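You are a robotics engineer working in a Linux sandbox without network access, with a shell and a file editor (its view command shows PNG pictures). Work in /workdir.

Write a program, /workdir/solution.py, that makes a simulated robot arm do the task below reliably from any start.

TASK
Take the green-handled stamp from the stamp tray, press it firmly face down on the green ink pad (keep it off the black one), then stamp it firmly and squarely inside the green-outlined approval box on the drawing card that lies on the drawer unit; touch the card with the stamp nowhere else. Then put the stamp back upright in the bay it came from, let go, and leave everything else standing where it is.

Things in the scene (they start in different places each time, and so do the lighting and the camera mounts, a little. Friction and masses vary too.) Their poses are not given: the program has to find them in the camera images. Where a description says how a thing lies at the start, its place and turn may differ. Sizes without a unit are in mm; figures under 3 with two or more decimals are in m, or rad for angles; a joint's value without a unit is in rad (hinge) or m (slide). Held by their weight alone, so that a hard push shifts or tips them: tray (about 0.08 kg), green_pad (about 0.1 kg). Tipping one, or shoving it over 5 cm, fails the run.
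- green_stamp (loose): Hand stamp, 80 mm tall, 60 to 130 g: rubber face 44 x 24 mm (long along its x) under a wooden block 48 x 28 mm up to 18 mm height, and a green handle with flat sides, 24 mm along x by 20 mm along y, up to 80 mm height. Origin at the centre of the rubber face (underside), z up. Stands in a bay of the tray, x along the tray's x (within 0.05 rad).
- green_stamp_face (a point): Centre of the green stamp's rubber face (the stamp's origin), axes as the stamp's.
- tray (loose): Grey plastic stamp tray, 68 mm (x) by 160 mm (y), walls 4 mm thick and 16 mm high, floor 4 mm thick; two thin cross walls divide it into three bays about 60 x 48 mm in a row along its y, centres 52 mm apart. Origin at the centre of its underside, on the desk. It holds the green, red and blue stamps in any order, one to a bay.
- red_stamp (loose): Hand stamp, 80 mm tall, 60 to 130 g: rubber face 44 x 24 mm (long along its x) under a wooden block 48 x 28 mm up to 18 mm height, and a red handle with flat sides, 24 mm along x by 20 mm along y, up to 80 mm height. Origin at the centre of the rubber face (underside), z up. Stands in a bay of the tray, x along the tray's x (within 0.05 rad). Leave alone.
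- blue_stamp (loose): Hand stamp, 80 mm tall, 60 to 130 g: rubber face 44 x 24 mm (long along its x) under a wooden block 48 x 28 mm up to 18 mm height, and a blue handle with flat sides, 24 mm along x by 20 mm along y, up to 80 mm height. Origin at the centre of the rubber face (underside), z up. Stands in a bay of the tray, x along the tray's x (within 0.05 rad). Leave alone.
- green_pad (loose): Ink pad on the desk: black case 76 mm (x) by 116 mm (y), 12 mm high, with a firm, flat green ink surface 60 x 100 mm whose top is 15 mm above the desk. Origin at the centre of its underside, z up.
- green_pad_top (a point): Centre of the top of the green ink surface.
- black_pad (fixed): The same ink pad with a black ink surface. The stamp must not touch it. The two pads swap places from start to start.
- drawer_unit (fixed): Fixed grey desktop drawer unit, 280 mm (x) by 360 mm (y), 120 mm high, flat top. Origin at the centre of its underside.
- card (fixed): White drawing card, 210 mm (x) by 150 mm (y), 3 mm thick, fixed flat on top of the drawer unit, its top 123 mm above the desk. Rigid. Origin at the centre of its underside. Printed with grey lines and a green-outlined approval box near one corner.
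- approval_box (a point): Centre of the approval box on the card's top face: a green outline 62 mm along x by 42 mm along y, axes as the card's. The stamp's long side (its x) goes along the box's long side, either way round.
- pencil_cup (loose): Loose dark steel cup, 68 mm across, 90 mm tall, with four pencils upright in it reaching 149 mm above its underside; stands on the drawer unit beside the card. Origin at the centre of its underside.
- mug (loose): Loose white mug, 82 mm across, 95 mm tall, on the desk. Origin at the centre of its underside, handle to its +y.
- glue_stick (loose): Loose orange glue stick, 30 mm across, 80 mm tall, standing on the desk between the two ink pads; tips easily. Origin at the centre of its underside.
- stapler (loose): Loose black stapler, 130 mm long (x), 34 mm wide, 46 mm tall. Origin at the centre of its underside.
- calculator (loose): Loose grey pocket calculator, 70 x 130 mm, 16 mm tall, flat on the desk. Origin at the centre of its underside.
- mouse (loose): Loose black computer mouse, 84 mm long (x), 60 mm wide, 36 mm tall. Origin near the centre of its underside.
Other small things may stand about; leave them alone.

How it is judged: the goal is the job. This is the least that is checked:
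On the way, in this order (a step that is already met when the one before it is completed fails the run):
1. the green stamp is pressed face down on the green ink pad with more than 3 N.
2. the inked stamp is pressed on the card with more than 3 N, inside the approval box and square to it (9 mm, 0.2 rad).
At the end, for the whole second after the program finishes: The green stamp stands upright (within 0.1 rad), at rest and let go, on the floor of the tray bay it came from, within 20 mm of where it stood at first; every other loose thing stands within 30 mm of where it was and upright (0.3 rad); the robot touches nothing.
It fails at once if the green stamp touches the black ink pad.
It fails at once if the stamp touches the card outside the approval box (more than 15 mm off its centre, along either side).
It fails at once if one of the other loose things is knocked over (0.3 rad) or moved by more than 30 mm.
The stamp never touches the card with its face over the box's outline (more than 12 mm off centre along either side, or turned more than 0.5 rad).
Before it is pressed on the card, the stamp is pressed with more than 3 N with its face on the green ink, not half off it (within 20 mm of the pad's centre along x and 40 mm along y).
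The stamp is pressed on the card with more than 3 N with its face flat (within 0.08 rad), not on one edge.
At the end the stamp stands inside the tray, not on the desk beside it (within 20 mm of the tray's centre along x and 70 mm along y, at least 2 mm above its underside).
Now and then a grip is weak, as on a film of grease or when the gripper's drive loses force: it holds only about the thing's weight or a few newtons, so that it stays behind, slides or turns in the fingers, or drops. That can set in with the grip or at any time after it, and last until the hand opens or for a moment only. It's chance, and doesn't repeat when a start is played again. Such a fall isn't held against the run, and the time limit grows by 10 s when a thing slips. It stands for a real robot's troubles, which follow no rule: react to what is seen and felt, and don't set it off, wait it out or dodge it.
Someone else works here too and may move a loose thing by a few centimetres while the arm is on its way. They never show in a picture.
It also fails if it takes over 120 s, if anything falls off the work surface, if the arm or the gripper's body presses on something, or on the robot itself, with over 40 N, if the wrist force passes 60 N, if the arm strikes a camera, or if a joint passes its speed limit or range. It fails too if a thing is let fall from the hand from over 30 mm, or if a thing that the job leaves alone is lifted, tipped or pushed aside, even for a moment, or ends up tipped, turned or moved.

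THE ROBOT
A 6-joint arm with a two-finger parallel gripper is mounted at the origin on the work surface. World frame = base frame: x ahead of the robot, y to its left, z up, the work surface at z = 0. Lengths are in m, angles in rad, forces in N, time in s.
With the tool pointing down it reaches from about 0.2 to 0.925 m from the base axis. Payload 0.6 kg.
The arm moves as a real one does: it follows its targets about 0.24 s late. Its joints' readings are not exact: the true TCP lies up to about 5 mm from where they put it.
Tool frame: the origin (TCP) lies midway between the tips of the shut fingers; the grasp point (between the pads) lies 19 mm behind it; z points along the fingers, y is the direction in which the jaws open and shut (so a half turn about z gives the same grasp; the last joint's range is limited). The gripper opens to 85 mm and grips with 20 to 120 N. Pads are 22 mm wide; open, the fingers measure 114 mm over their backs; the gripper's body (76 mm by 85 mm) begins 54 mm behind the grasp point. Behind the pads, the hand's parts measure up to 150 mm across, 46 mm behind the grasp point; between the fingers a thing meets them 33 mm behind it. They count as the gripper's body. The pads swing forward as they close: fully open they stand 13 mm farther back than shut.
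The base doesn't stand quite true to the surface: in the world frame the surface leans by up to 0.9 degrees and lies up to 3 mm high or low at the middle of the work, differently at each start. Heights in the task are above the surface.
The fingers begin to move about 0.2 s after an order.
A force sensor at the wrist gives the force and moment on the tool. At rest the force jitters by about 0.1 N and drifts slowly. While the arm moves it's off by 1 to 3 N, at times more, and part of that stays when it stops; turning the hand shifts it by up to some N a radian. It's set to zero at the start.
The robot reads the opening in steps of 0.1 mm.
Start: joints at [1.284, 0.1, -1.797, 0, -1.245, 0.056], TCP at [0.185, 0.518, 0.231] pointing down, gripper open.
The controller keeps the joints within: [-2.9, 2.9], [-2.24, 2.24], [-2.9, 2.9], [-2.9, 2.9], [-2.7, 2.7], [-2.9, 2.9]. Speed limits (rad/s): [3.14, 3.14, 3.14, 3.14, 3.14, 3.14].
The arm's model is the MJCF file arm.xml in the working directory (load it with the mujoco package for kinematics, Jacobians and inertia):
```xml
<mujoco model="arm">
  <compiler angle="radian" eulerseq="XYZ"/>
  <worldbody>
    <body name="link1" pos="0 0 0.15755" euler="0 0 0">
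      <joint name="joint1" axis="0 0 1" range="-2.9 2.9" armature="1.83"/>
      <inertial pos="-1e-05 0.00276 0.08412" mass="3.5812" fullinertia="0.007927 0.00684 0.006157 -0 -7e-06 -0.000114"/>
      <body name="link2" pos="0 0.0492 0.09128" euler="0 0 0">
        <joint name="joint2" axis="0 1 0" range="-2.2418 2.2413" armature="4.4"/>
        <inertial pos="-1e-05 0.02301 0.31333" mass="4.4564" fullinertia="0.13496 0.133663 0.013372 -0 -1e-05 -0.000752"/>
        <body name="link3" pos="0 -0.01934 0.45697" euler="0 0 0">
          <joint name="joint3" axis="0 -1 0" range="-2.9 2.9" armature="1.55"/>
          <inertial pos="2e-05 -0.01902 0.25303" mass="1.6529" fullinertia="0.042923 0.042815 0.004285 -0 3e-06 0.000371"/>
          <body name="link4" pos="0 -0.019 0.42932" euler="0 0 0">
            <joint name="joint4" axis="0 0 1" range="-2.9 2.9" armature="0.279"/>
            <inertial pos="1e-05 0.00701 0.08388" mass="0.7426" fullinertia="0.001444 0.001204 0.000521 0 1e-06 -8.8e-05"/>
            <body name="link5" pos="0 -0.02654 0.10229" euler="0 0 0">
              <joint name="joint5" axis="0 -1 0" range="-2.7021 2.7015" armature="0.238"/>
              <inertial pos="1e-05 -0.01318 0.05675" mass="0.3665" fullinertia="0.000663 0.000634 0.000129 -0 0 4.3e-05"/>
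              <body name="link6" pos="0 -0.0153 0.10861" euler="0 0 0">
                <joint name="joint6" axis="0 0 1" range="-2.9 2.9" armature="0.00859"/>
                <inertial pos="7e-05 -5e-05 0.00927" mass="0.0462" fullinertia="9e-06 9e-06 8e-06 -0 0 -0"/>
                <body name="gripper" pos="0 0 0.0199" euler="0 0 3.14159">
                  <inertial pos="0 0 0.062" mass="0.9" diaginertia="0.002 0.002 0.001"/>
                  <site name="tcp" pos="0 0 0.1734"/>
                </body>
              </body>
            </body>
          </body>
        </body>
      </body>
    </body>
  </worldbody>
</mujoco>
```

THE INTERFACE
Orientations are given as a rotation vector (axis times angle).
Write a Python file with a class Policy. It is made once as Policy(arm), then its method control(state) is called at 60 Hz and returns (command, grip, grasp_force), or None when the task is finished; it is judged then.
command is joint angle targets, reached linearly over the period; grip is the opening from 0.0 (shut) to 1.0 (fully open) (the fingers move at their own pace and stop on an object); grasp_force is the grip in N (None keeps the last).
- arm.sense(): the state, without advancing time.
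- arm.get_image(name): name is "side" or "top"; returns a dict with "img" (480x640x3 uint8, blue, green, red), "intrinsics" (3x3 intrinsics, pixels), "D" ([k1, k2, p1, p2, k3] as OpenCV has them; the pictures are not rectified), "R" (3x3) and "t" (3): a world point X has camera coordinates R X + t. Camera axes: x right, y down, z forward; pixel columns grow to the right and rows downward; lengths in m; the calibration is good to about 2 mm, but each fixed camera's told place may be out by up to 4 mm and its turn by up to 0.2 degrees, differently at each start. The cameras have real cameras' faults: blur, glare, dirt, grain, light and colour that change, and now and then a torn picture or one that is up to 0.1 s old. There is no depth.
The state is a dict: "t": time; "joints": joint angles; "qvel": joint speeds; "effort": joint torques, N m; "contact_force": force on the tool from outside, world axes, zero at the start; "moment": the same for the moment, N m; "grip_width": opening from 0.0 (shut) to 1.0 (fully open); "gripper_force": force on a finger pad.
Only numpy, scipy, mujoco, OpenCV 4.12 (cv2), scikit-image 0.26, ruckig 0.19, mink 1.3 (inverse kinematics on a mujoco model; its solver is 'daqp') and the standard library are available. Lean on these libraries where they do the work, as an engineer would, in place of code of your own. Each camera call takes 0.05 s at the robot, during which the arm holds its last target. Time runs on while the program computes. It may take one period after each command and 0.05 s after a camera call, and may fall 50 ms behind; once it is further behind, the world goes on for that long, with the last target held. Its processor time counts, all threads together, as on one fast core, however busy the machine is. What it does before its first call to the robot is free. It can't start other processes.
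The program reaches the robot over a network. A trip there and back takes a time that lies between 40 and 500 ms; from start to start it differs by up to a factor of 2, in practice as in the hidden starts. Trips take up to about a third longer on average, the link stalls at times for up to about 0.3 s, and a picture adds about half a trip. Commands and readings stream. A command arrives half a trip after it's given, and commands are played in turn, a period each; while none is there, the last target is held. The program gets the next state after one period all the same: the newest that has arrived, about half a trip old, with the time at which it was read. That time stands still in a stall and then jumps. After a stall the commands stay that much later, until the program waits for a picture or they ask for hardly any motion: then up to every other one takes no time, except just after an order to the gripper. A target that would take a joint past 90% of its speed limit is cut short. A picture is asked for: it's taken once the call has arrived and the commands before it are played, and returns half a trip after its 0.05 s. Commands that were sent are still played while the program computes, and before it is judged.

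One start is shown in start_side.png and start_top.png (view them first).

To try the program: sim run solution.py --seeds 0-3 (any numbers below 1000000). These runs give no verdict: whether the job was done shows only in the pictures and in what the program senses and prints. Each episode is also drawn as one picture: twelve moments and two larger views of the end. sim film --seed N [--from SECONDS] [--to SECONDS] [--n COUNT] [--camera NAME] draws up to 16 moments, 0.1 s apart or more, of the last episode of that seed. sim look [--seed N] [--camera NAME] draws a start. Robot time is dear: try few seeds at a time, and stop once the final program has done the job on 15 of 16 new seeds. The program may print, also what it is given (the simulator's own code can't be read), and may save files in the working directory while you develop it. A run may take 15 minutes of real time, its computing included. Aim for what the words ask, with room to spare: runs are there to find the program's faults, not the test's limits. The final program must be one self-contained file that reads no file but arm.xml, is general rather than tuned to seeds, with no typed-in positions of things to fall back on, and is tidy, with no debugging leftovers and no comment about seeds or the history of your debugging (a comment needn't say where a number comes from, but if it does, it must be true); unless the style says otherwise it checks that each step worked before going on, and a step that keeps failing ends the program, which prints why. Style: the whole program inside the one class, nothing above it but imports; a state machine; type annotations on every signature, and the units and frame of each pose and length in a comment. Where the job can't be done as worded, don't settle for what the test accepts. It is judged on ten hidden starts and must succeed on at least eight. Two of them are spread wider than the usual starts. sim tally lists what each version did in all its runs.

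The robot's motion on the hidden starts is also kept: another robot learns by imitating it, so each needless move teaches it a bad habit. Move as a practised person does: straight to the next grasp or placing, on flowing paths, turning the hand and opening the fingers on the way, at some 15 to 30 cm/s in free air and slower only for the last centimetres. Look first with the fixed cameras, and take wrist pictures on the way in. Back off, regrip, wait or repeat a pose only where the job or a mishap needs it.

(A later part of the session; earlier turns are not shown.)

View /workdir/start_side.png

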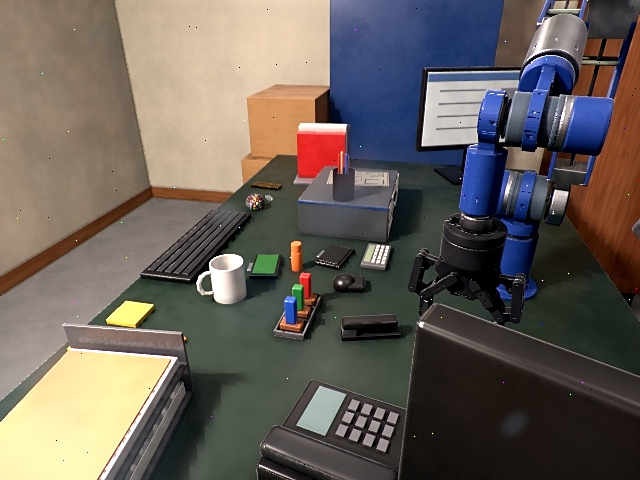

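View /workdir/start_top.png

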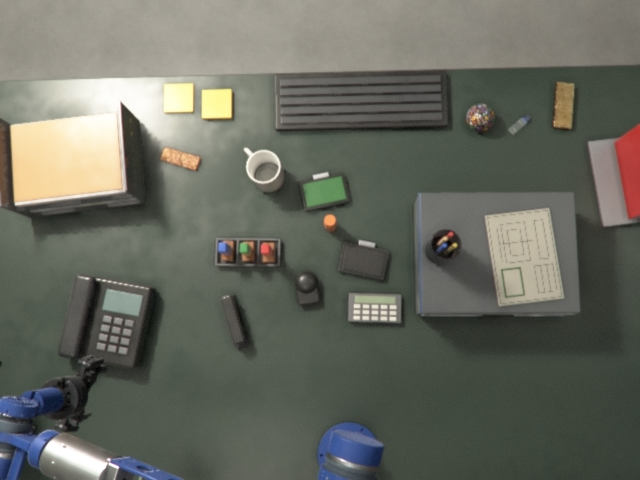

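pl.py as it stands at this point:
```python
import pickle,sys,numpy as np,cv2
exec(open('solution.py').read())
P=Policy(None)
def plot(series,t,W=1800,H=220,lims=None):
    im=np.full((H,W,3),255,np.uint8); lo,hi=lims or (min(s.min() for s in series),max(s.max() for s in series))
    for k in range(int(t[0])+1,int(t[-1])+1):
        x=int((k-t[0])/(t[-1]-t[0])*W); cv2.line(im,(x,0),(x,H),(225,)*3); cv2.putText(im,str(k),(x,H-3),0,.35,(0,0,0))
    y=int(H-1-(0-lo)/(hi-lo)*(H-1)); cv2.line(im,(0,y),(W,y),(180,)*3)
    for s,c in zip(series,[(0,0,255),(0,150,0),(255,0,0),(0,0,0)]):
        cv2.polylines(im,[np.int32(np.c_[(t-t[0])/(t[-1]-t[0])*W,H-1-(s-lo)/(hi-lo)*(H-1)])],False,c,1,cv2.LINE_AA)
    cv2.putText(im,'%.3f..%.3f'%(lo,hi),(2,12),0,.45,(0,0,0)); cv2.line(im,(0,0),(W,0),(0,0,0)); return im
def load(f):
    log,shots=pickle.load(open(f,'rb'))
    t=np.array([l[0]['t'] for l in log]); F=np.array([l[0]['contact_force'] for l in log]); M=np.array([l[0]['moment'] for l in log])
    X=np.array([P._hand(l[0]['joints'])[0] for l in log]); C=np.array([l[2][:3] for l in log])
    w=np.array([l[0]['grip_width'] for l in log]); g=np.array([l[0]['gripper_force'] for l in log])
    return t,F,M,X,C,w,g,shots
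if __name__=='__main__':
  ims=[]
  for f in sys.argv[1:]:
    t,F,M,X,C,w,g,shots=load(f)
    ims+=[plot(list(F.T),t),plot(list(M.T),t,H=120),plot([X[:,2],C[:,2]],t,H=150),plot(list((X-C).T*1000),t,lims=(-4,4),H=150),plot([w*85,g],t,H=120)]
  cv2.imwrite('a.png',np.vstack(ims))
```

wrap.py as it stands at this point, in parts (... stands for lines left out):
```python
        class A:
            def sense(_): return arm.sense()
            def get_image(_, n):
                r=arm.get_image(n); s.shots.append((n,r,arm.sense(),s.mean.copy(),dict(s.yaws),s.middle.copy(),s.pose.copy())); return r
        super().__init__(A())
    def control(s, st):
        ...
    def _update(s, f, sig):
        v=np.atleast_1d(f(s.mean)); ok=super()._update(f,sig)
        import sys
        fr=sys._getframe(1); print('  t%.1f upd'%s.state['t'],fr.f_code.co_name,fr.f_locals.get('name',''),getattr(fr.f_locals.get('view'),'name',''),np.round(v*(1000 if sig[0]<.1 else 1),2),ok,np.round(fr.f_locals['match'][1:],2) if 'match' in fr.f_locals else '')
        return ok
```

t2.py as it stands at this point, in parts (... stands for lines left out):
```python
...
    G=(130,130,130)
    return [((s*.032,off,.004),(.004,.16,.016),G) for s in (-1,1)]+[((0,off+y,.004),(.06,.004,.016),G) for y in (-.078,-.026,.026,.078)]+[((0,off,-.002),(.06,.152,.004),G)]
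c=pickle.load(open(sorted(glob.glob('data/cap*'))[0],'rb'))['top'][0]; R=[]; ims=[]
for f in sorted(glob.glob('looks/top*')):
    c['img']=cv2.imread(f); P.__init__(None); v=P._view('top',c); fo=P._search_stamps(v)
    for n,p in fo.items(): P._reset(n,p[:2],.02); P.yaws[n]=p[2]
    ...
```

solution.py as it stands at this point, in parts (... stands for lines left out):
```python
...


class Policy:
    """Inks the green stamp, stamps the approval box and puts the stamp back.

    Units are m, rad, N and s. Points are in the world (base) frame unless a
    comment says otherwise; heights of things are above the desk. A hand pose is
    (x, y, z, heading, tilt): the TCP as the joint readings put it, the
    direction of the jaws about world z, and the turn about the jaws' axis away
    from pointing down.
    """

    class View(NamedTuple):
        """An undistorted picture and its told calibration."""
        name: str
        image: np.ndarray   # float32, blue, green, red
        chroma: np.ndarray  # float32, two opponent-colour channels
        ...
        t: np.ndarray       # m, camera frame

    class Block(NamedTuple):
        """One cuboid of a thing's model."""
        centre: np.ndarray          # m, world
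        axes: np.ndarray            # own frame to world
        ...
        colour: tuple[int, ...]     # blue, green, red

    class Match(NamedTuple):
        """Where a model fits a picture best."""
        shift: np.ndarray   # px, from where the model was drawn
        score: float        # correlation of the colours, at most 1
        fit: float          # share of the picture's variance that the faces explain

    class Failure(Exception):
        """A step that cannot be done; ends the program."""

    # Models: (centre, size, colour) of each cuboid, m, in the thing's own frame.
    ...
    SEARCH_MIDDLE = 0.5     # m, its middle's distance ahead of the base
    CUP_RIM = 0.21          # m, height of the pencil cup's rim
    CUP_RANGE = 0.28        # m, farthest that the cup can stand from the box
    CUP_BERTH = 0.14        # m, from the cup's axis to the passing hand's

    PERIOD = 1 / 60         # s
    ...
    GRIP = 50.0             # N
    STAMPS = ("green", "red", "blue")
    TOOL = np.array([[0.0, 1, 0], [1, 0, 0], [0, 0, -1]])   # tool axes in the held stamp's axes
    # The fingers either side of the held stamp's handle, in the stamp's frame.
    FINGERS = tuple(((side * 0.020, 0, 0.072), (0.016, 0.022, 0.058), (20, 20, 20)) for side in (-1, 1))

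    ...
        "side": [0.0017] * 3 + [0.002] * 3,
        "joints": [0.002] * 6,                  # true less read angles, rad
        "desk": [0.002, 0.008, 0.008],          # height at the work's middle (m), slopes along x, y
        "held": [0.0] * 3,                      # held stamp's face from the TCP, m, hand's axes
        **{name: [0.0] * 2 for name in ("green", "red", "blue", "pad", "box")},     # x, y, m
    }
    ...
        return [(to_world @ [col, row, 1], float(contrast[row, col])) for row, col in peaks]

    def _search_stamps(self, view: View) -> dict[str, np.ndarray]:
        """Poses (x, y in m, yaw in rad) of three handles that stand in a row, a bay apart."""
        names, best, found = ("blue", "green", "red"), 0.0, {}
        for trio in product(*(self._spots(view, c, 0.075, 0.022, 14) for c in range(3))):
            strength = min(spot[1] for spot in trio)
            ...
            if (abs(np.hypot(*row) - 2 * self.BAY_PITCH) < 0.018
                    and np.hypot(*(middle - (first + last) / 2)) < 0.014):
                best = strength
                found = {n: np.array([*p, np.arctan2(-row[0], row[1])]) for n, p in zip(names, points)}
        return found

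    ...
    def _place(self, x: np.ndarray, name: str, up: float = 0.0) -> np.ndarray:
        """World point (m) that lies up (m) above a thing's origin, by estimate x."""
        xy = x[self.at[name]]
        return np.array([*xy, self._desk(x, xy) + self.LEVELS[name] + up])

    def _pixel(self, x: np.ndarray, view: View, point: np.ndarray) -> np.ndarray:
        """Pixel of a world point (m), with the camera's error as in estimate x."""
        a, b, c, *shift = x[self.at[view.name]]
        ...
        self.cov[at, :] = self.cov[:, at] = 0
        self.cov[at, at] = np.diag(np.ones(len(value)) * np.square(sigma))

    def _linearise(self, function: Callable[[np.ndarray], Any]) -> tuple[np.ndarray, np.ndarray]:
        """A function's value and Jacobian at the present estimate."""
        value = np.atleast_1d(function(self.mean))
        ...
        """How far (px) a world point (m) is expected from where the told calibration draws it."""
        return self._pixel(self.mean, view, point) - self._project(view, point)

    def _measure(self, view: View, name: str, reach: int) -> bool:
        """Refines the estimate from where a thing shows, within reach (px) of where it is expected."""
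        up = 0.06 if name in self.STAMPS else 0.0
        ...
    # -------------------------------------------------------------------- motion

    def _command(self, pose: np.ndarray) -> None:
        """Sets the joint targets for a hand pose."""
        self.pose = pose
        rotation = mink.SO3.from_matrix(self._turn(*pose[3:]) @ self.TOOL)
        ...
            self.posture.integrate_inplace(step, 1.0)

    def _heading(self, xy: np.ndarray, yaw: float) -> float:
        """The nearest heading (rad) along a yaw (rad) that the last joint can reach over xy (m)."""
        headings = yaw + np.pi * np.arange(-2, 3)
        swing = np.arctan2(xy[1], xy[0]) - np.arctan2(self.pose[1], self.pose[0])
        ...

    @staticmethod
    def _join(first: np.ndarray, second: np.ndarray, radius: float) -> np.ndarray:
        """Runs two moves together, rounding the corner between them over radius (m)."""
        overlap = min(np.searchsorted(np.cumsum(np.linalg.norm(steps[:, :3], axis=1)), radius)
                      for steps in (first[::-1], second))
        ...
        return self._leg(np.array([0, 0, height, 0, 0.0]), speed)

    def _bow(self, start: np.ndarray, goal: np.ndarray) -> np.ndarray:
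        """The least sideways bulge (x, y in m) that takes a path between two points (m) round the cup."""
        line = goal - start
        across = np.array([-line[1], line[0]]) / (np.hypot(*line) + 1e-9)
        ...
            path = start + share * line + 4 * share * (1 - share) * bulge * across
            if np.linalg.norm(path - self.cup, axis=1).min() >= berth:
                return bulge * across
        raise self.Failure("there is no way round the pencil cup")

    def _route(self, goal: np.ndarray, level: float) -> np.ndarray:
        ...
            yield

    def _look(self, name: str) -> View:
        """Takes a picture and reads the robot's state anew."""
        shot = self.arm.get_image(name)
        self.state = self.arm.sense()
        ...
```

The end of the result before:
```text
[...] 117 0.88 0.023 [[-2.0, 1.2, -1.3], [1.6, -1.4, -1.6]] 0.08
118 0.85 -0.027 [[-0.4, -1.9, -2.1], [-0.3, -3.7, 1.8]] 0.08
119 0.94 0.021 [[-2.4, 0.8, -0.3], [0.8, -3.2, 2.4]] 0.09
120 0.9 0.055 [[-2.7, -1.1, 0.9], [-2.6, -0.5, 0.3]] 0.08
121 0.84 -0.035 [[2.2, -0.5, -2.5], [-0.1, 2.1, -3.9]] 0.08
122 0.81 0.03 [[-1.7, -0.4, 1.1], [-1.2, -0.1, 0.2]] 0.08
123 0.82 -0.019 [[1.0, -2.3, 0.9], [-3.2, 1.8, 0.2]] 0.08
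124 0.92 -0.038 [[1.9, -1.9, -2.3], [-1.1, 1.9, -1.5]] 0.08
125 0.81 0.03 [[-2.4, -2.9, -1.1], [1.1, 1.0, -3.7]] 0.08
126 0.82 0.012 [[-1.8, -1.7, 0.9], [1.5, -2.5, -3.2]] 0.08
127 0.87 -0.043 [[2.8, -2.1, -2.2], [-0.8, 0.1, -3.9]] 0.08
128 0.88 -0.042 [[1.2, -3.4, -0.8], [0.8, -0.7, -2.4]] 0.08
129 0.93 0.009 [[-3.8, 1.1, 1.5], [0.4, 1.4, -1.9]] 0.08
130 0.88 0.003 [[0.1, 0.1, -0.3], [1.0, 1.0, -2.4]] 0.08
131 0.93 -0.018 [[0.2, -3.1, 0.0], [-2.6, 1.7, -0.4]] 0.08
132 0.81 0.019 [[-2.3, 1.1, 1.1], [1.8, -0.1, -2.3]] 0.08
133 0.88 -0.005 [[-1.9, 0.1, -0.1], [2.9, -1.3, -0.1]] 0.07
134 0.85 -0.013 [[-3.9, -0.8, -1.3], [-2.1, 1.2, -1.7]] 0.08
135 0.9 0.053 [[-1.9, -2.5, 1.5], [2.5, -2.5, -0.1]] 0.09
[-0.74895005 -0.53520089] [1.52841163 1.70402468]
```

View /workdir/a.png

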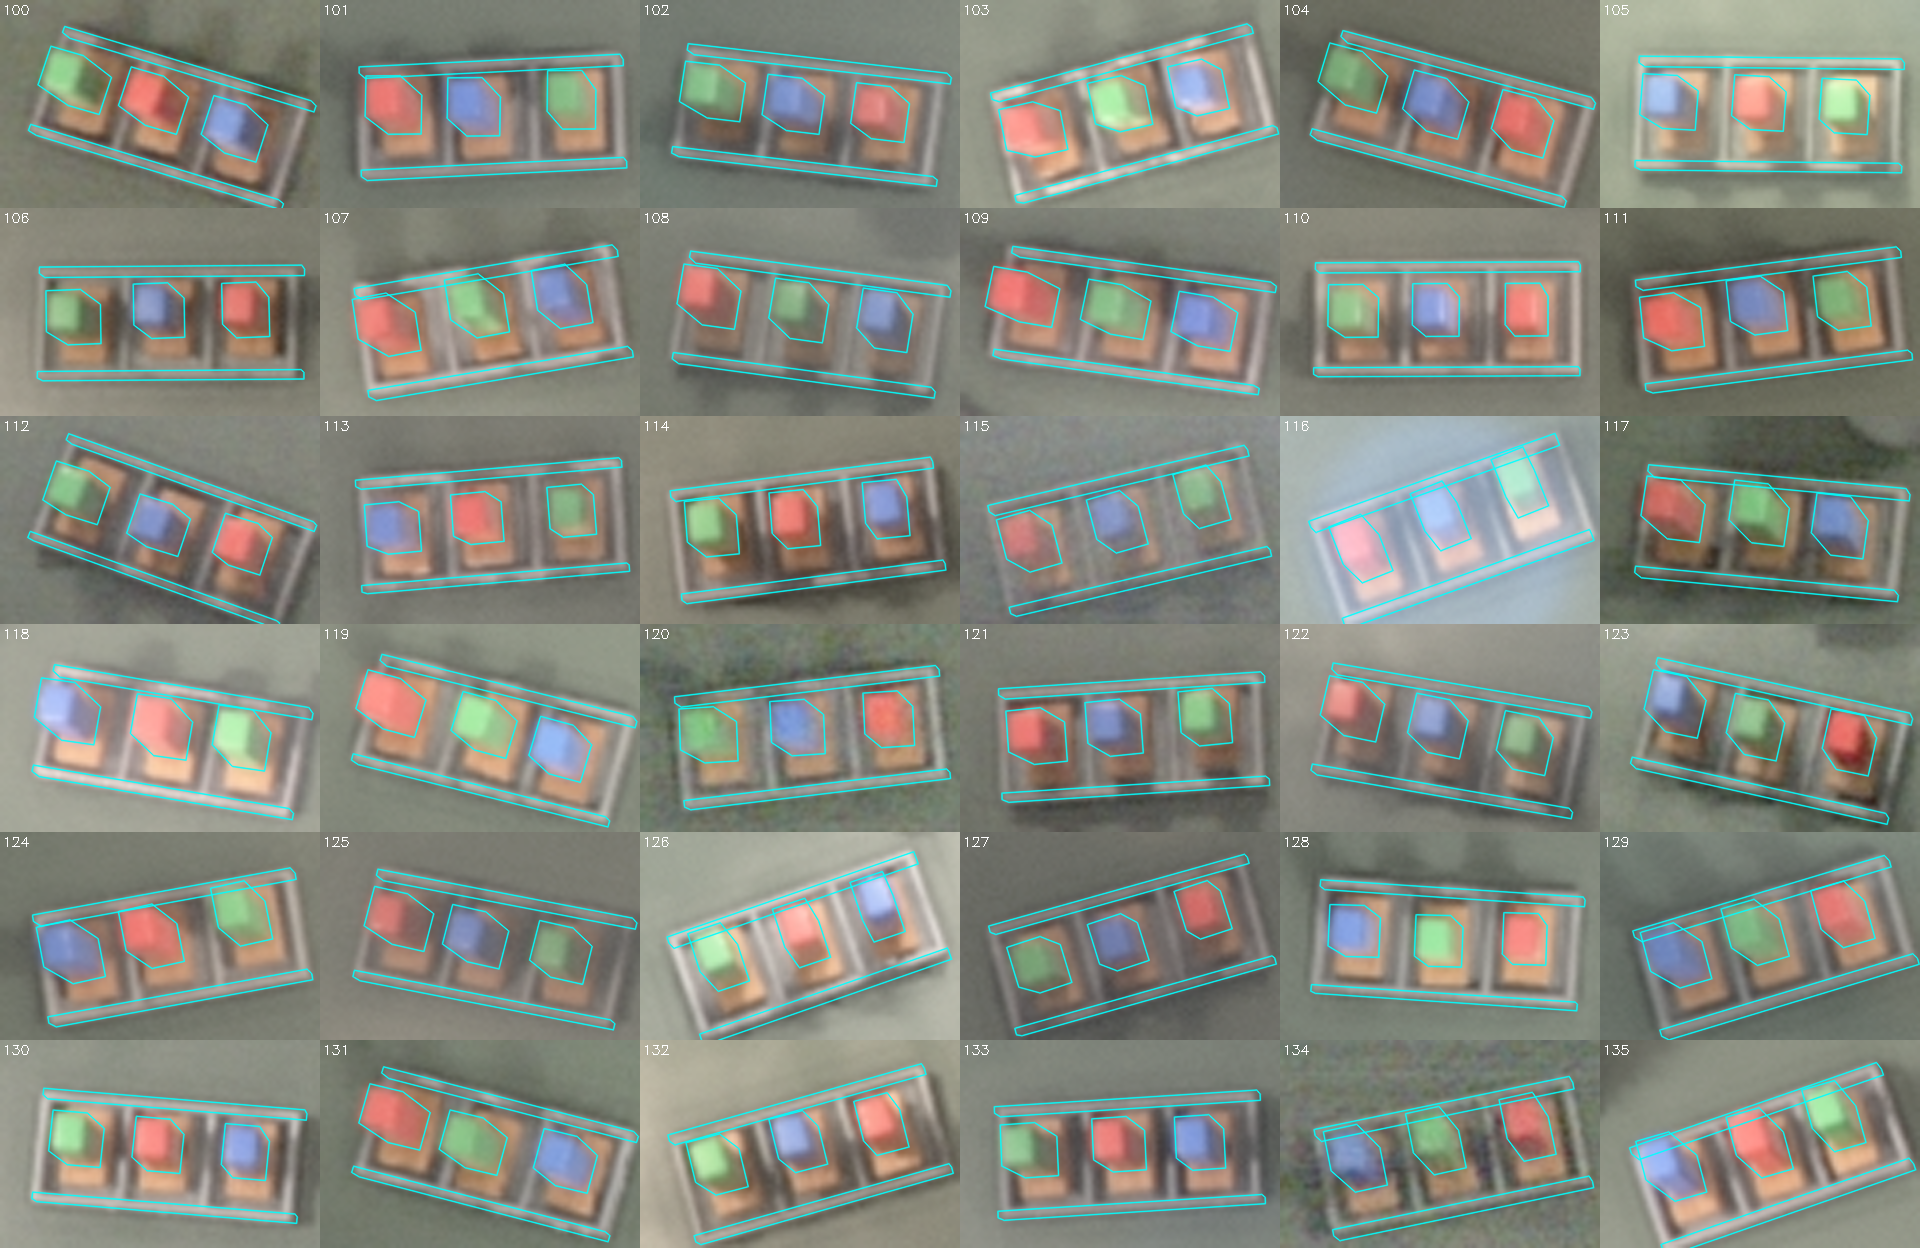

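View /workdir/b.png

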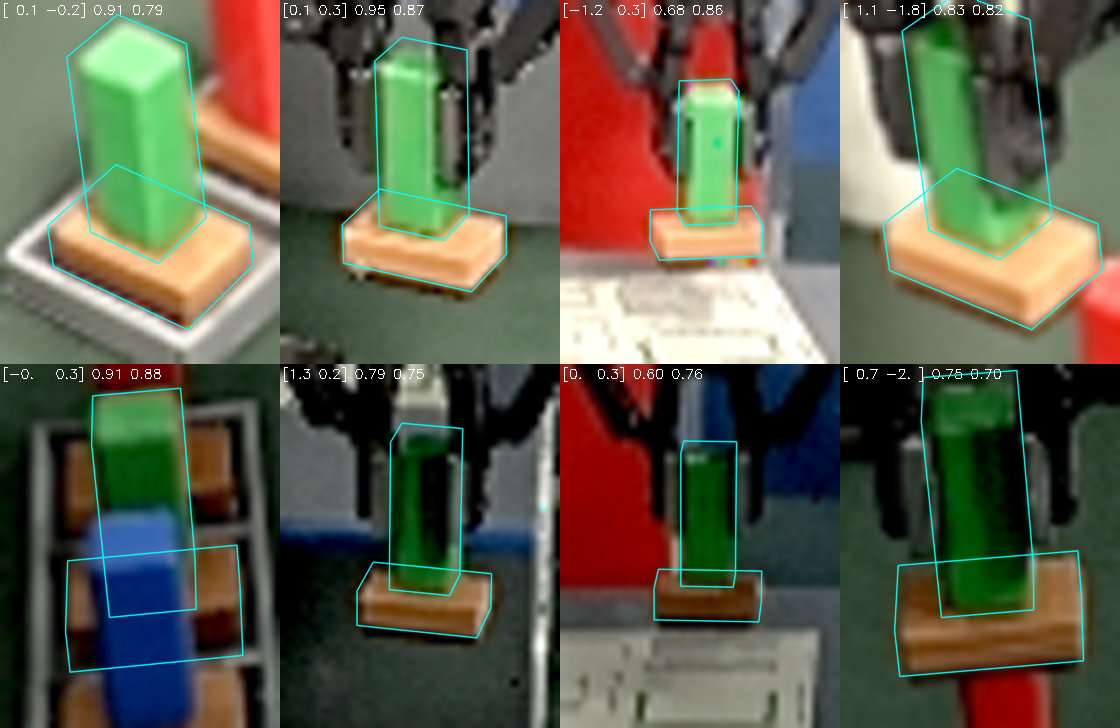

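```bash
cd /workdir; cat > p_head.py <<'E'
from collections import Counter
from collections.abc import Callable, Generator, Sequence
from itertools import product
from typing import Any, NamedTuple

import cv2
import mink
import mujoco
import numpy as np
import ruckig
from scipy.spatial.transform import Rotation
from skimage.feature import peak_local_max


class Policy:
    """Inks the green stamp, stamps the approval box and puts the stamp back.

    A state machine runs survey, pick, ink, stamp, put_back and check, and goes
    through recover when the stamp gets away. A Kalman filter joins pictures and
    touches into one estimate of where things are and of the errors of the
    cameras, the joint readings and the desk's level.

    Units are m, rad, N and s. Points are in the world (base) frame unless a
    comment says otherwise. A hand pose is (x, y, z, heading, tilt): the TCP as
    the joint readings put it, the direction of the jaws about world z, and the
    turn about the jaws' axis away from pointing down.
    """

    class View(NamedTuple):
        """An undistorted picture and its told calibration."""
        name: str
        image: np.ndarray   # blue, green, red
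        chroma: np.ndarray  # two opponent-colour channels
        K: np.ndarray       # intrinsics, px
        R: np.ndarray       # world to camera
        t: np.ndarray       # m, camera frame

    class Block(NamedTuple):
        """One cuboid of a thing's model."""
        centre: np.ndarray          # m, world
        axes: np.ndarray            # own frame to world
        half: np.ndarray            # half sizes, m, own frame
        colour: tuple[int, ...]     # blue, green, red

    class Match(NamedTuple):
        """Where a model fits a picture best."""
        shift: np.ndarray   # px, from where the told calibration draws the model
        score: float        # correlation of the colours, at most 1
        fit: float          # share of the picture's variance that is explained

    class Failure(Exception):
        """A step that cannot be done; ends the program."""

    class Lost(Exception):
        """The stamp is no longer between the fingers."""

    Steps = Generator[None, None, Any]      # yields once a control period

    # Models: (centre, size, colour) of each cuboid; m, in the thing's own frame.
    WOOD = ((0, 0, 0.0105), (0.048, 0.028, 0.015), (55, 100, 160))
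    HANDLE = ((0, 0, 0.049), (0.024, 0.020, 0.062))
    GREY = (130, 130, 130)
    MODELS = {
        "green": (WOOD, (*HANDLE, (65, 155, 60))),
        "red": (WOOD, (*HANDLE, (55, 50, 190))),
        "blue": (WOOD, (*HANDLE, (190, 95, 55))),
        "tray": (((0, 0, -0.002), (0.060, 0.152, 0.004), GREY),
                 ((-0.032, 0, 0.004), (0.004, 0.160, 0.016), GREY),
                 ((0.032, 0, 0.004), (0.004, 0.160, 0.016), GREY),
                 ((0, -0.078, 0.004), (0.060, 0.004, 0.016), GREY),
                 ((0, -0.026, 0.004), (0.060, 0.004, 0.016), GREY),
                 ((0, 0.026, 0.004), (0.060, 0.004, 0.016), GREY),
                 ((0, 0.078, 0.004), (0.060, 0.004, 0.016), GREY)),
        "pad": (((0, 0, -0.009), (0.076, 0.116, 0.012), (40, 40, 40)),
                ((0, 0, -0.0015), (0.060, 0.100, 0.003), (65, 155, 60))),
        "box": (((0, 0, -0.0002), (0.062, 0.042, 0.0002), (90, 150, 90)),
                ((0, 0, -0.0001), (0.056, 0.036, 0.0002), (200, 200, 200))),
    }
    # The fingers either side of the held stamp's handle, in the stamp's frame.
    FINGERS = (((-0.020, 0, 0.072), (0.016, 0.022, 0.058), (20, 20, 20)),
               ((0.020, 0, 0.072), (0.016, 0.022, 0.058), (20, 20, 20)))
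    # Height of each model's origin above the desk at the start, m.
    LEVELS = {"green": 0.004, "red": 0.004, "blue": 0.004, "tray": 0.004, "pad": 0.015, "box": 0.123}
    STAMPS = ("green", "red", "blue")
    BAY_PITCH = 0.052       # m, along the tray's y
    DRAWER_TOP = 0.120      # m above the desk
    CUP_RIM = 0.210         # m above the desk
    CUP_RANGE = 0.28        # m, how far from the box the cup is looked for
    CUP_BERTH = 0.14        # m, from the cup's axis to the passing hand's
    SEARCH_SPAN = 1.3       # m, side of the square that is searched
    SEARCH_MIDDLE = 0.5     # m, world x of its middle
    OPPONENTS = np.array([[0, -0.707, 0.707], [-0.816, 0.408, 0.408]], np.float32)

    PERIOD = 1 / 60         # s
    SPEED = 0.28            # m/s in free air
    CREEP = 0.008           # m/s when feeling for a surface
    LOW_TRAVEL = 0.115      # m above the desk: the stamp's face clears the things on it
    HIGH_TRAVEL = 0.185     # m above the desk: it clears the drawer unit
    HANG = 0.042            # m, from the TCP down to the held stamp's face
    STROKE = 0.085          # m between the fully open fingers
    OPEN = 0.054            # m between the fingers round the handle
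    GRIP = 45.0             # N
    FIRM = 8.0              # N, least force of a firm press
    TRIES = 4               # times that one state may be entered
    TOOL = np.array([[0.0, 1, 0], [1, 0, 0], [0, 0, -1]])   # tool axes in the hand's axes

    # What the Kalman filter estimates, with each entry's standard deviation at first.
    UNKNOWNS = {
        "top": [0.0017] * 3 + [0.002] * 3,      # camera's turn (rad) and shift (m), camera frame
        "side": [0.0017] * 3 + [0.002] * 3,
        "joints": [0.002] * 6,                  # true less read angles, rad
        "desk": [0.002, 0.008, 0.008],          # height at the work's middle (m), slopes along x, y
        "held": [0.0] * 3,                      # held stamp's face from the TCP, m, hand's axes
        **dict.fromkeys(LEVELS, [0.0] * 2),     # each thing's x and y, m
    }

    def __init__(self, arm: Any) -> None:
        cv2.setNumThreads(1)
        self.arm = arm
        self.model = mujoco.MjModel.from_xml_path("arm.xml")
        self.data = mujoco.MjData(self.model)
        self.posture = mink.Configuration(self.model)
        self.task = mink.FrameTask("tcp", "site", position_cost=1.0, orientation_cost=0.3)
        self.limits = [mink.ConfigurationLimit(self.model)]

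        ends = np.cumsum([len(sigmas) for sigmas in self.UNKNOWNS.values()])
        self.at = {name: slice(end - len(sigmas), end)
                   for (name, sigmas), end in zip(self.UNKNOWNS.items(), ends)}
        self.mean = np.zeros(ends[-1])
        self.cov = np.zeros((ends[-1], ends[-1]))
        self.levels = dict(self.LEVELS)     # m above the desk
        self.yaws: dict[str, float] = {}    # rad, of each thing's x axis about world z
        self.middle = np.zeros(2)           # m, world x and y of the middle of the work
        self.cup = np.zeros(2)              # m, world x and y
        self.bay = 0.0                      # m, the green stamp's bay along the tray's y
        self.pad_shows = False              # whether the side camera can make out the pad

        self.state: dict[str, Any] = {}
        self.pose = np.zeros(5)             # the commanded hand pose
        self.start = np.zeros(5)            # the hand pose at the start, clear of both cameras' views
        self.opening = self.STROKE          # m, commanded
        self.holding = False
        self.hang = self.HANG               # m, as estimated when the fingers closed
        self.last_held = np.zeros(3)        # m, where the stamp was last known to be
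        self.unloaded = 0.0                 # N, the vertical force reading with nothing touched
        self.job = "ink"                    # the state that follows pick
        self.machine = self._run()

    def control(self, state: dict[str, Any]) -> tuple[np.ndarray, float, float] | None:
        """Joint targets (rad), opening (0 to 1) and grip force (N), or None at the end."""
        self.state = state
        try:
            next(self.machine)
        except StopIteration:
            return None
        return self.posture.q.copy(), self.opening / self.STROKE, self.GRIP

    # -------------------------------------------------------------------- states

    def _run(self) -> Steps:
        """The state machine: each state returns the name of the next."""
        states = {"survey": self._survey, "pick": self._pick, "ink": self._ink, "stamp": self._stamp,
                  "put_back": self._put_back, "check": self._check, "recover": self._recover}
        self.posture.update(np.asarray(self.state["joints"]))
        tcp, axes = self._hand(self.posture.q)
        self.start = self.pose = np.array([*tcp, np.arctan2(axes[1, 0], axes[0, 0]), 0.0])
        name, visits = "survey", Counter()
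        while name != "done":
            visits[name] += 1
            try:
                if visits[name] > self.TRIES:
                    raise self.Failure(f"it has been tried {self.TRIES} times")
                name = yield from states[name]()
            except self.Lost:
                print(f"{name}: the stamp is not in the hand")
                name = "recover"
            except self.Failure as reason:
                print(f"Stopped in {name}: {reason}")
                return
        print("Done: inked, stamped and put back.")

    def _survey(self) -> Steps:
        """Finds everything from the start pose; two top pictures have to agree."""
        yield
        top, side, again = self._look("top"), self._look("side"), self._look("top")
        found = self._search_stamps(top) | self._search_pad(top) | self._search_box(top)
        if missing := [name for name in self.LEVELS if name not in found]:
            print(f"survey: not found: {', '.join(missing)}")
            return "survey"
        self.mean[:] = 0
        self.cov = np.diag(np.concatenate(list(self.UNKNOWNS.values())) ** 2)
        self.middle = np.mean([found[name][:2] for name in ("tray", "pad", "box")], 0)
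        for name, (x, y, yaw) in found.items():
            self._reset(name, (x, y), 0.02)
            self.yaws[name] = yaw
        if unclear := [name for view in (top, again) for name in self.LEVELS
                       if not self._measure(view, name, turn=view is top)]:
            print(f"survey: not seen clearly: {', '.join(unclear)}")
            return "survey"
        self.yaws |= dict.fromkeys(self.STAMPS, self.yaws["tray"])
        for name in self.STAMPS:
            self._measure(side, name)
        self.pad_shows = self._measure(side, "pad")
        self.cup = self._search_cup(top, found["box"][:2])
        offset = self._place(self.mean, "green") - self._place(self.mean, "tray")
        self.bay = self.BAY_PITCH * round(offset @ self._turn(self.yaws["tray"])[:, 1] / self.BAY_PITCH)
        self._empty_hand()
        self.opening = self.OPEN
        yield from self._follow(self._leg(self._over("green", 0.075) - self.pose))
        return "pick"

    def _pick(self) -> Steps:
        """From above the upright stamp: sees whether it has been moved, then grips its handle."""
        self.last_held = self._place(self.mean, "green")
        carried = ("green", "tray", "red", "blue") if self._in_bay() else ("green",)
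        if not self._confirm([name for name in carried if name in self.STAMPS], carried):
            return "recover"
        yield from self._follow(self._descent(self._over("green")))
        yield from self._grip()
        return self.job

    def _ink(self) -> Steps:
        """Presses the stamp on the green pad, having looked whether the pad is still there."""
        level = (self.LOW_TRAVEL if self._in_bay() else self.HIGH_TRAVEL) - self.levels["pad"]
        seen = False
        if self.pad_shows:
            yield from self._follow(self._route(self._over("pad", level)))
            side = yield from self._look_at_hand()
            seen = self._track(side, ["pad"], ["pad"], 0.8) is not None
        if not seen:
            # The arm hides the pad from the top camera unless it stops short of it.
            yield from self._follow(self._route(self._over("pad", level) + [-0.02, 0.13, 0, 0, 0]))
            if self._track(self._look("top"), ["pad"], ["pad"], 0.6) is None:
                self.pad_shows = False
                return "ink"
        yield from self._press("pad")
        self.job = "stamp"
        return self.job

    def _stamp(self) -> Steps:
        """Presses the stamp in the approval box."""
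        yield from self._follow(self._route(self._over("box", self.HIGH_TRAVEL - self.levels["box"])))
        yield from self._look_at_hand()
        yield from self._press("box")
        self.job = "put_back"
        return self.job

    def _put_back(self) -> Steps:
        """Stands the stamp on the floor of its bay and lets go."""
        yield from self._follow(self._route(self._over("tray", self.HIGH_TRAVEL - self.levels["tray"])))
        side = yield from self._look_at_hand()
        if not self._confirm(["red", "blue"], ["tray", "red", "blue"], side):
            return "put_back"
        yield from self._approach("tray")
        yield from self._feel("tray", 3.5, 0.002)
        if self._gap(self.mean, "tray") > 0.007:
            print("put_back: the stamp has come down on a wall of the tray")
            return "put_back"
        yield from self._release("tray")
        yield from self._follow(self._rise(0.075))
        return "check"

    def _check(self) -> Steps:
        """Sees that the stamp stands in its bay."""
        yield from self._wait(0.1)
        return "done" if self._confirm(["green"], ["green"]) and self._in_bay() else "recover"

    def _recover(self) -> Steps:
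        """Finds the stamp after a mishap and goes over it for a new grip."""
        self._empty_hand()
        self.opening = self.OPEN
        clear = self.HIGH_TRAVEL + self.HANG + 0.01
        yield from self._follow(self._rise(max(clear - self.pose[2], 0.0)))
        if not self._search_stray(self._look("top"), self._look("side")):
            yield from self._follow(self._route(self.start, clear))
            yield from self._wait(0.3)
            if not self._search_stray(self._look("top"), self._look("side")):
                raise self.Failure("the stamp is not to be found standing anywhere")
        if self.job == "put_back" and self._in_bay():
            return "done"
        yield from self._follow(self._route(self._over("green", 0.075), clear))
        return "pick"

    # ------------------------------------------------------------------ handling

    def _grip(self) -> Steps:
        """Closes the fingers on the standing stamp and notes how it sits in them."""
        yield from self._wait(0.1)
        self.opening = 0.0
        for _ in range(round(2.0 / self.PERIOD)):
            yield
            if self.state["gripper_force"] > 0.6 * self.GRIP:
                break
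        if not 0.017 < self.state["grip_width"] * self.STROKE < 0.028:
            raise self.Lost
        joints = np.asarray(self.state["joints"])
        across = self._hand(joints)[1][:, 1:]
        self._reset("held", (0, 0, -self.HANG), (0.0004, 0.02, 0.02))
        self._update(lambda x: (self._held(x, joints) - self._place(x, "green")) @ across, (0.0007, 0.0005))
        self.holding, self.hang = True, -self.mean[self.at["held"]][2]

    def _release(self, name: str) -> Steps:
        """Takes the load off the stamp, which stands on a thing, and opens the fingers."""
        joints = np.asarray(self.state["joints"])
        self.levels["green"], self.yaws["green"] = self.levels[name], self.pose[3]
        self._reset("green", self._held(self.mean, joints)[:2], 0.02)
        self._update(lambda x: (self._held(x, joints) - self._place(x, "green"))[:2], (0.0007, 0.0007))
        self._empty_hand()
        self.opening = self.OPEN
        yield from self._follow(self._rise(self._hand(joints)[0][2] - self.pose[2]))
        for _ in range(round(2.0 / self.PERIOD)):
            if self.state["grip_width"] * self.STROKE > 0.030:
                return
            yield
        raise self.Failure("the fingers do not open")

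    def _empty_hand(self) -> None:
        """From now on the hand is aimed as if it held a stamp perfectly."""
        self.holding = False
        self._reset("held", (0, 0, -self.HANG), 0.0)

    def _approach(self, name: str) -> Steps:
        """Brings the stamp's face as near a thing as the estimate's spread allows."""
        self.unloaded = self.state["contact_force"][2]
        _, H = self._linearise(lambda x: self._gap(x, name))
        margin = 0.0015 + 2.5 * np.sqrt(H @ self.cov @ H.T).item()
        yield from self._follow(self._descent(self._over(name, margin)))

    def _feel(self, name: str, force: float, lead: float) -> Steps:
        """Creeps down until a thing pushes back with a force (N).

        The target hardly runs more than lead (m) below the last height read,
        which bounds the force however late the readings come.
        """
        first, pressed = self.pose[2], 0
        while pressed < 6:
            self._watch_grip()
            if self._gap(self.mean, name) < -0.045:
                raise self.Failure(f"the {name} does not push back")
            if self.state["contact_force"][2] - self.unloaded > force:
                pressed += 1
            else:
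                pressed = 0
                floor = min(self._hand(self.state["joints"])[0][2], first) - lead
                step = np.clip(self.pose[2] - floor, 0.1 * self.CREEP * self.PERIOD, self.CREEP * self.PERIOD)
                self._command(self.pose - [0, 0, step, 0, 0])
            yield

    def _press(self, name: str) -> Steps:
        """Presses the stamp firmly on a thing; if it has slid, grips it anew there and presses again."""
        yield from self._approach(name)
        for _ in range(self.TRIES):
            yield from self._feel(name, self.FIRM, 0.003)
            if not self._update(lambda x: self._gap(x, name), (0.0007,)):
                self._loosen("held", (0, 0.002, 0.02))
                self._update(lambda x: self._gap(x, name), (0.0007,))
            slide = self.mean[self.at["held"]][2] + self.hang
            if abs(slide) < 0.005:
                return
            print(f"{name}: the stamp has slid {1000 * slide:.0f} mm in the fingers")
            yield from self._release(name)
            yield from self._follow(self._descent(self._over("green")))
            yield from self._grip()
        raise self.Failure("the stamp keeps sliding in the fingers")

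    def _watch_grip(self) -> None:
        """Raises Lost if the fingers have closed on nothing."""
        if self.holding:
            if self.state["grip_width"] * self.STROKE < 0.015:
                raise self.Lost
            self.last_held = self._held(self.mean, self.state["joints"])

    def _look(self, name: str) -> View:
        """Takes a picture and reads the robot's state anew."""
        shot = self.arm.get_image(name)
        self.state = self.arm.sense()
        return self._view(name, shot)

    def _look_at_hand(self) -> Steps:
        """Lets the arm settle, measures the held stamp and returns the side picture."""
        yield from self._wait(0.3)
        side = self._look("side")
        self._watch_grip()
        self._measure_held(side)
        return side

    def _confirm(self, seen: Sequence[str], carried: Sequence[str], side: View | None = None) -> bool:
        """Whether the seen stamps can be placed; the top camera is asked only if the side one leaves doubt."""
        side = side or self._look("side")
        moved = self._track(side, seen, carried, 0.6)
        if moved is False:
            return True
        views = [side, self._look("top")]
        if moved is None:
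            moved = self._track(views[1], seen, carried, 0.6)
        if moved:
            for view, name in product(views, carried):
                if name in seen or view.name == "top":
                    self._measure(view, name)
        return moved is not None
E
cat > p_mot.py <<'E'

    # -------------------------------------------------------------------- motion

    def _command(self, pose: np.ndarray) -> None:
        """Sets the joint targets for a hand pose."""
        self.pose = pose
        rotation = mink.SO3.from_matrix(self._turn(*pose[3:]) @ self.TOOL)
        self.task.set_target(mink.SE3.from_rotation_and_translation(rotation, pose[:3]))
        for _ in range(2):
            step = mink.solve_ik(self.posture, [self.task], 1.0, "daqp", 1e-8, limits=self.limits)
            self.posture.integrate_inplace(step, 1.0)

    def _follow(self, steps: np.ndarray) -> Steps:
        """Plays pose steps, one a period; brakes if the stamp is lost or the hand runs into something."""
        for index, step in enumerate(steps):
            try:
                self._watch_grip()
                if np.hypot(*self.state["contact_force"][:2]) > 25:
                    raise self.Failure("the hand has run into something")
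            except (self.Lost, self.Failure):
                for late, share in zip(steps[index:], np.linspace(1, 0, 15)):
                    self._command(self.pose + share * late)
                    yield
                raise
            self._command(self.pose + step)
            yield

    def _wait(self, seconds: float) -> Steps:
        """Holds the targets for a time (s)."""
        for _ in range(round(seconds / self.PERIOD)):
            yield

    def _heading(self, xy: np.ndarray, yaw: float) -> float:
        """The nearest heading (rad) along a yaw (rad) that the last joint can reach over xy (m)."""
        headings = yaw + np.pi * np.arange(-3, 4)
        swing = np.arctan2(xy[1], xy[0]) - np.arctan2(self.pose[1], self.pose[0])
        last = self.posture.q[5] + swing - (headings - self.pose[3])
        return float(headings[np.argmin(np.abs(headings - self.pose[3]) + 100 * (np.abs(last) > 2.82))])

    def _over(self, name: str, up: float = 0.0) -> np.ndarray:
        """The hand pose that puts the stamp's face up (m) above a thing's origin, or the tray's bay."""
        goal = self._home() + [0, 0, up] if name == "tray" else self._place(self.mean, name, up)
        heading, held = self._heading(goal, self.yaws[name]), self.mean[self.at["held"]]
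        tcp, axes = self._hand(self.posture.q)
        error = self._held(self.mean, self.posture.q) - tcp - axes @ held
        return np.array([*(goal - error - self._turn(heading) @ held), heading, 0.0])

    def _leg(self, change: np.ndarray, speed: float = SPEED, bow: Sequence[float] = (0, 0)) -> np.ndarray:
        """Pose steps of a smooth move at a speed (m/s); its middle lies bow (x, y in m) off the straight."""
        length = max(np.linalg.norm(change[:3]), 0.2 * np.abs(change[3:]).max(), 1e-5)
        length = np.hypot(length, 2.3 * np.hypot(*bow))
        wish, profile = ruckig.InputParameter(1), ruckig.Trajectory(1)
        wish.current_position, wish.target_position = [0.0], [length]
        wish.max_velocity, wish.max_acceleration, wish.max_jerk = [speed], [0.9], [7.0]
        ruckig.Ruckig(1).calculate(wish, profile)
        times = np.linspace(0, profile.duration, int(profile.duration / self.PERIOD) + 2)
        share = np.array([profile.at_time(t)[0] for t in times]) / length
        return np.diff(share * change + 4 * share * (1 - share) * [*bow, 0, 0, 0], axis=0)

    @staticmethod
    def _join(first: np.ndarray, second: np.ndarray, radius: float) -> np.ndarray:
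        """Runs two moves together, rounding the corner between them over radius (m)."""
        overlap = min(np.searchsorted(np.cumsum(np.linalg.norm(steps[:, :3], axis=1)), radius)
                      for steps in (first[::-1], second))
        joined = np.vstack([first, np.zeros((len(second) - overlap, 5))])
        joined[len(first) - overlap:] += second
        return joined

    def _rise(self, height: float, speed: float = SPEED) -> np.ndarray:
        """Pose steps straight up by height (m) at a speed (m/s)."""
        return self._leg(np.array([0, 0, height, 0, 0.0]), speed)

    def _descent(self, goal: np.ndarray) -> np.ndarray:
        """Pose steps that line the hand up with a pose and lower it there."""
        change = goal - self.pose
        return self._join(self._leg(change * [1, 1, 0, 1, 1]), self._rise(change[2], 0.2), 0.012)

    def _route(self, goal: np.ndarray, level: float = 0.0) -> np.ndarray:
        """Pose steps up to a TCP height (m) at least, across round the cup, and down to a hand pose."""
        level = max(level, goal[2], self.pose[2])
        across = self._leg((goal - self.pose) * [1, 1, 0, 1, 1], bow=self._bow(self.pose[:2], goal[:2]))
        steps = self._join(self._rise(level - self.pose[2]), across, 0.025)
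        return self._join(steps, self._rise(goal[2] - level), 0.025)

    def _bow(self, start: np.ndarray, goal: np.ndarray) -> np.ndarray:
        """The least sideways bulge (x, y in m) that takes a path between two points (m) round the cup."""
        line = goal - start
        across = np.array([-line[1], line[0]]) / (np.hypot(*line) + 1e-9)
        berth = min(self.CUP_BERTH, *(np.hypot(*(end - self.cup)) - 0.01 for end in (start, goal)))
        share = np.linspace(0, 1, 40)[:, None]
        for bulge in sorted(0.005 * np.arange(-50, 51), key=abs):
            path = start + share * line + 4 * share * (1 - share) * bulge * across
            if np.linalg.norm(path - self.cup, axis=1).min() >= berth:
                return bulge * across
        raise self.Failure("there is no way round the pencil cup")
E
python - <<'E'
s=open('p_est.py').read()
s=s.replace("self.LEVELS[name] + up","self.levels[name] + up")
s=s.replace('''    def _pixel(self''','''    def _gap(self, x: np.ndarray, name: str) -> float:
        """Height (m) of the held stamp's face above a thing's origin, by estimate x."""
        return float(self._held(x, self.state["joints"])[2] - self._place(x, name)[2])

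    def _home(self) -> np.ndarray:
        """World point (m) in the middle of the floor of the green stamp's bay."""
        return self._place(self.mean, "tray") + self.bay * self._turn(self.yaws["tray"])[:, 1]

    def _in_bay(self) -> bool:
        """Whether the green stamp was in its bay when it last stood."""
        offset = (self._place(self.mean, "green") - self._home()) @ self._turn(self.yaws["tray"])
        return bool((np.abs(offset) < (0.011, 0.014, 0.002)).all())

    def _pixel(self''')
s=s.replace('''    def _linearise(''','''    def _loosen(self, name: str, sigma: Sequence[float]) -> None:
        """Allows for a change of sigma (m) in one unknown."""
        self.cov[self.at[name], self.at[name]] += np.diag(np.square(sigma))

    def _linearise(''')
s=s[:s.index("    def _measure(self")]+'''    def _beside(self, names: Sequence[str]) -> list[Block]:
        """The cuboids of the standing stamps other than the named ones."""
        return [block for name in self.STAMPS for block in self._thing(name)
                if name not in names and not (name == "green" and self.holding)]

    def _measure(self, view: View, name: str, turn: bool = False) -> bool:
        """Refines the estimate, and the yaw if asked, from where a thing shows near its expected place."""
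        up = 0.05 if name in self.STAMPS else 0.0
        origin, point = self._place(self.mean, name), self._place(self.mean, name, up)
        guess, others = self._bias(view, point), self._beside([name])
        least = {"tray": None, "box": None, "pad": 0.6 if view.name == "top" else 0.85}.get(name, 0.6)
        reach = 6 if least else 0       # the tray and the box have too little colour to be found by it
        if turn and name not in self.STAMPS:
            match, self.yaws[name] = self._match_turned(
                view, lambda yaw: self._blocks(self.MODELS[name], origin, self._turn(yaw)), others,
                guess, reach, self.yaws[name] + np.arange(-2, 3) * (0.04 if name == "tray" else 0.1))
        else:
            match = self._match(view, self._thing(name), others, guess, reach)
            match = self._match(view, self._thing(name), others, match.shift, 0)
        if match.score < least if least else match.fit < 0.5:
            return False
        pixel = self._project(view, point) + match.shift
        return self._update(lambda x: self._pixel(x, view, self._place(x, name, up)) - pixel,
                            (0.5, 0.5 if view.name == "top" else 0.8))

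    def _measure_held(self, view: View) -> None:
        """Refines the estimate from where the held stamp shows, if it does."""
        joints = self.state["joints"] - 0.15 * self.state["qvel"]       # the picture is the older
        face, axes = self._held(self.mean, joints), self._hand(joints)[1]
        point = self._held(self.mean, joints, 0.03)
        stamp, fingers = (self._blocks(m, face, axes) for m in (self.MODELS["green"], self.FINGERS))
        guess = self._bias(view, point)
        match = self._match(view, stamp, fingers, guess, 22)
        match = self._match(view, stamp, fingers, match.shift, 0)
        sideways, down = np.abs(match.shift - guess)
        if match.score < 0.45 or sideways > 8:
            return
        if down > 2.5:
            self._loosen("held", (0, 0.002, 0.02))
        pixel = self._project(view, point) + match.shift
        self._update(lambda x: self._pixel(x, view, self._held(x, joints, 0.03)) - pixel, (0.5, 0.8))

    def _track(self, view: View, seen: Sequence[str], carried: Sequence[str], least: float) -> bool | None:
        """Whether the seen things have been moved, taking the carried ones along; None if they don't show."""
        blocks, others = [b for name in seen for b in self._thing(name)], self._beside(seen)
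        pivot = np.mean([self._thing(name)[-1].centre for name in seen], 0)
        guess = self._bias(view, pivot)
        match = self._match(view, blocks, others, guess, 45)
        if match.score > least and np.hypot(*(match.shift - guess)) < 2.5:
            return False

        def turned(angle: float) -> list[Policy.Block]:
            turn = self._turn(angle)
            return [b._replace(centre=pivot + turn @ (b.centre - pivot), axes=turn @ b.axes) for b in blocks]

        match, angle = self._match_turned(view, turned, [], guess, 45, 0.1 * np.arange(-5, 6))
        if match.score < least:
            return None
        goal = self._unproject(view, self._project(view, pivot) + match.shift - guess, pivot[2])
        for name in carried:
            self.mean[self.at[name]] = (goal + self._turn(angle) @ (self._place(self.mean, name) - pivot))[:2]
            self.yaws[name] += angle
            self._loosen(name, (0.002, 0.003))
        print(f"{', '.join(carried)}: moved by {1000 * np.linalg.norm(goal - pivot):.0f} mm, {angle:.2f} rad")
        return True
'''
open('p_est.py','w').write(s)
s=open('p_vis.py').read()
s=s.replace('''                found = {n: np.array([*p, np.arctan2(-row[0], row[1])]) for n, p in zip(names, points)}''','''                found = {name: np.array([*point, np.arctan2(-row[0], row[1])])
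                         for name, point in zip(names, [*points, np.mean(points, 0)])}''')
s=s.replace('("blue", "green", "red"), 0.0','("blue", "green", "red", "tray"), 0.0').replace("of three handles that stand in a row, a bay apart.","of three handles in a row, a bay apart, and of their tray.")
s+='''
    def _search_stray(self, top: View, side: View) -> bool:
        """Looks for the green stamp standing near where it was last known; resets its estimate if found."""
        model, others = self.MODELS["green"], self._beside(["green"])
        spots = [point for colour in (1, 2) for point, _ in self._spots(top, colour, 0.06, 0.022, 30)
                 if np.hypot(*(point - self.last_held)[:2]) < 0.3]
        best, found = 0.0, None
        for point in spots:
            pixel = self._project(top, point)
            tries = [(self._match(top, self._blocks(model, point - [0, 0, 0.05], self._turn(yaw)), [],
                                  np.zeros(2), 10), yaw) for yaw in np.arange(4) * np.pi / 4]
            match, yaw = max(tries, key=lambda t: t[0].score)
            if match.score < 0.55:
                continue
            for level in (0.0, self.DRAWER_TOP):
                z = self._desk(self.mean, point[:2]) + level + 0.05
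                middle = self._unproject(top, pixel + match.shift - self._bias(top, point), z)
                beside = self._match(side, self._blocks(model, middle - [0, 0, 0.05], self._turn(yaw)),
                                     others, self._bias(side, middle), 9)
                if min(match.score, beside.score) > max(best, 0.55):
                    best, found = min(match.score, beside.score), (middle, yaw, level)
        if found is None:
            return False
        middle, yaw, level = found
        match, self.yaws["green"] = self._match_turned(
            top, lambda turn: self._blocks(model, middle - [0, 0, 0.05], self._turn(turn)), others,
            self._bias(top, middle), 4, yaw + 0.15 * np.arange(-4, 5))
        for name, half in (("tray", (0.034, 0.08)), ("pad", (0.038, 0.058)), ("box", (0.031, 0.021))):
            offset = (middle - self._place(self.mean, name)) @ self._turn(self.yaws[name])
            if (np.abs(offset[:2]) < half).all():
                level = self.levels[name]
        self.levels["green"] = level
        self._reset("green", middle[:2], 0.01)
        return self._measure(top, "green") & self._measure(side, "green")
'''
open('p_vis.py','w').write(s)
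s=open('wrap.py').read()
s+='''    def _match(s,*a):
        m=super()._match(*a)
        import sys
        fr=sys._getframe(1)
        if fr.f_code.co_name=='_track': print('  t%.1f track'%s.state['t'],fr.f_locals['seen'],a[0].name,np.round(m.shift-a[3],1),np.round(m[1:],2))
        return m
    def _feel(s,name,*a):
        t=s.state['t']; yield from super()._feel(name,*a)
        f=lambda x:(s._held(x,s.state['joints'])-s._place(x,name))
        v,H=s._linearise(f); print('  t%.1f felt'%s.state['t'],name,'in %.1f s'%(s.state['t']-t),np.round(v*1000,1),'sd',np.round(1000*np.sqrt(np.diag(H@s.cov@H.T)),1))
'''
s=s.replace("fr=sys._getframe(1); print('  t%.1f upd'","fr=sys._getframe(1)\n        if not ok or getattr(fr.f_locals.get('view'),'name','')=='side' or s.state['t']>3 and fr.f_code.co_name=='_measure': print('  t%.1f upd'").replace("s.pose.copy())); return r","s.pose.copy(),dict(s.levels),s.last_held.copy(),s.bay)); return r")
open('wrap.py','w').write(s)
E
cat > mk.sh <<'E'
cat p_head.py p_mot.py p_est.py p_vis.py > solution.py; cat solution.py wrap.py > dev.py
E
sh mk.sh
cat > t3.py <<'E'
from pl import *
import glob,time
c=pickle.load(open(sorted(glob.glob('data/cap*'))[0],'rb'))
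class A:
    def get_image(s,n): return c[n][0]
    def sense(s): return dict(joints=np.array([1.284, 0.1, -1.797, 0, -1.245, 0.056]),t=0,qvel=np.zeros(6),contact_force=np.zeros(3),grip_width=1)
for f in sorted(glob.glob('looks/top*')):
    c['top'][0]['img']=cv2.imread(f); P=Policy(A()); t=time.time()
    for k in range(3): P.control(A().sense())
    print(f[-7:-4],round(time.time()-t,2),P.bay,end=' | ')
E
OMP_NUM_THREADS=1 python t3.py
```

```text
100 0.48 0.052 | 101 0.44 -0.052 | 102 0.45 0.052 | 103 0.47 0.0 | 104 0.47 0.052 | 105 0.45 -0.052 | 106 0.44 0.052 | 107 0.46 0.0 | 108 0.44 0.0 | 109 0.46 0.0 | 110 0.44 0.052 | 111 0.45 -0.052 | 112 0.46 0.052 | 113 0.45 -0.052 | 114 0.44 0.052 | 115 0.45 -0.052 | 116 0.45 -0.052 | 117 0.45 0.0 | 118 0.44 -0.052 | 119 0.45 0.0 | 120 0.45 0.052 | 121 0.43 -0.052 | 122 0.43 -0.052 | 123 0.44 0.0 | 124 0.45 -0.052 | 125 0.46 -0.052 | 126 0.43 0.052 | 127 0.44 0.052 | 128 0.41 0.0 | 129 0.43 0.0 | 130 0.43 0.052 | 131 0.46 0.0 | 132 0.45 0.052 | 133 0.46 0.052 | 134 0.5 0.0 | 135 0.48 -0.052 |
```

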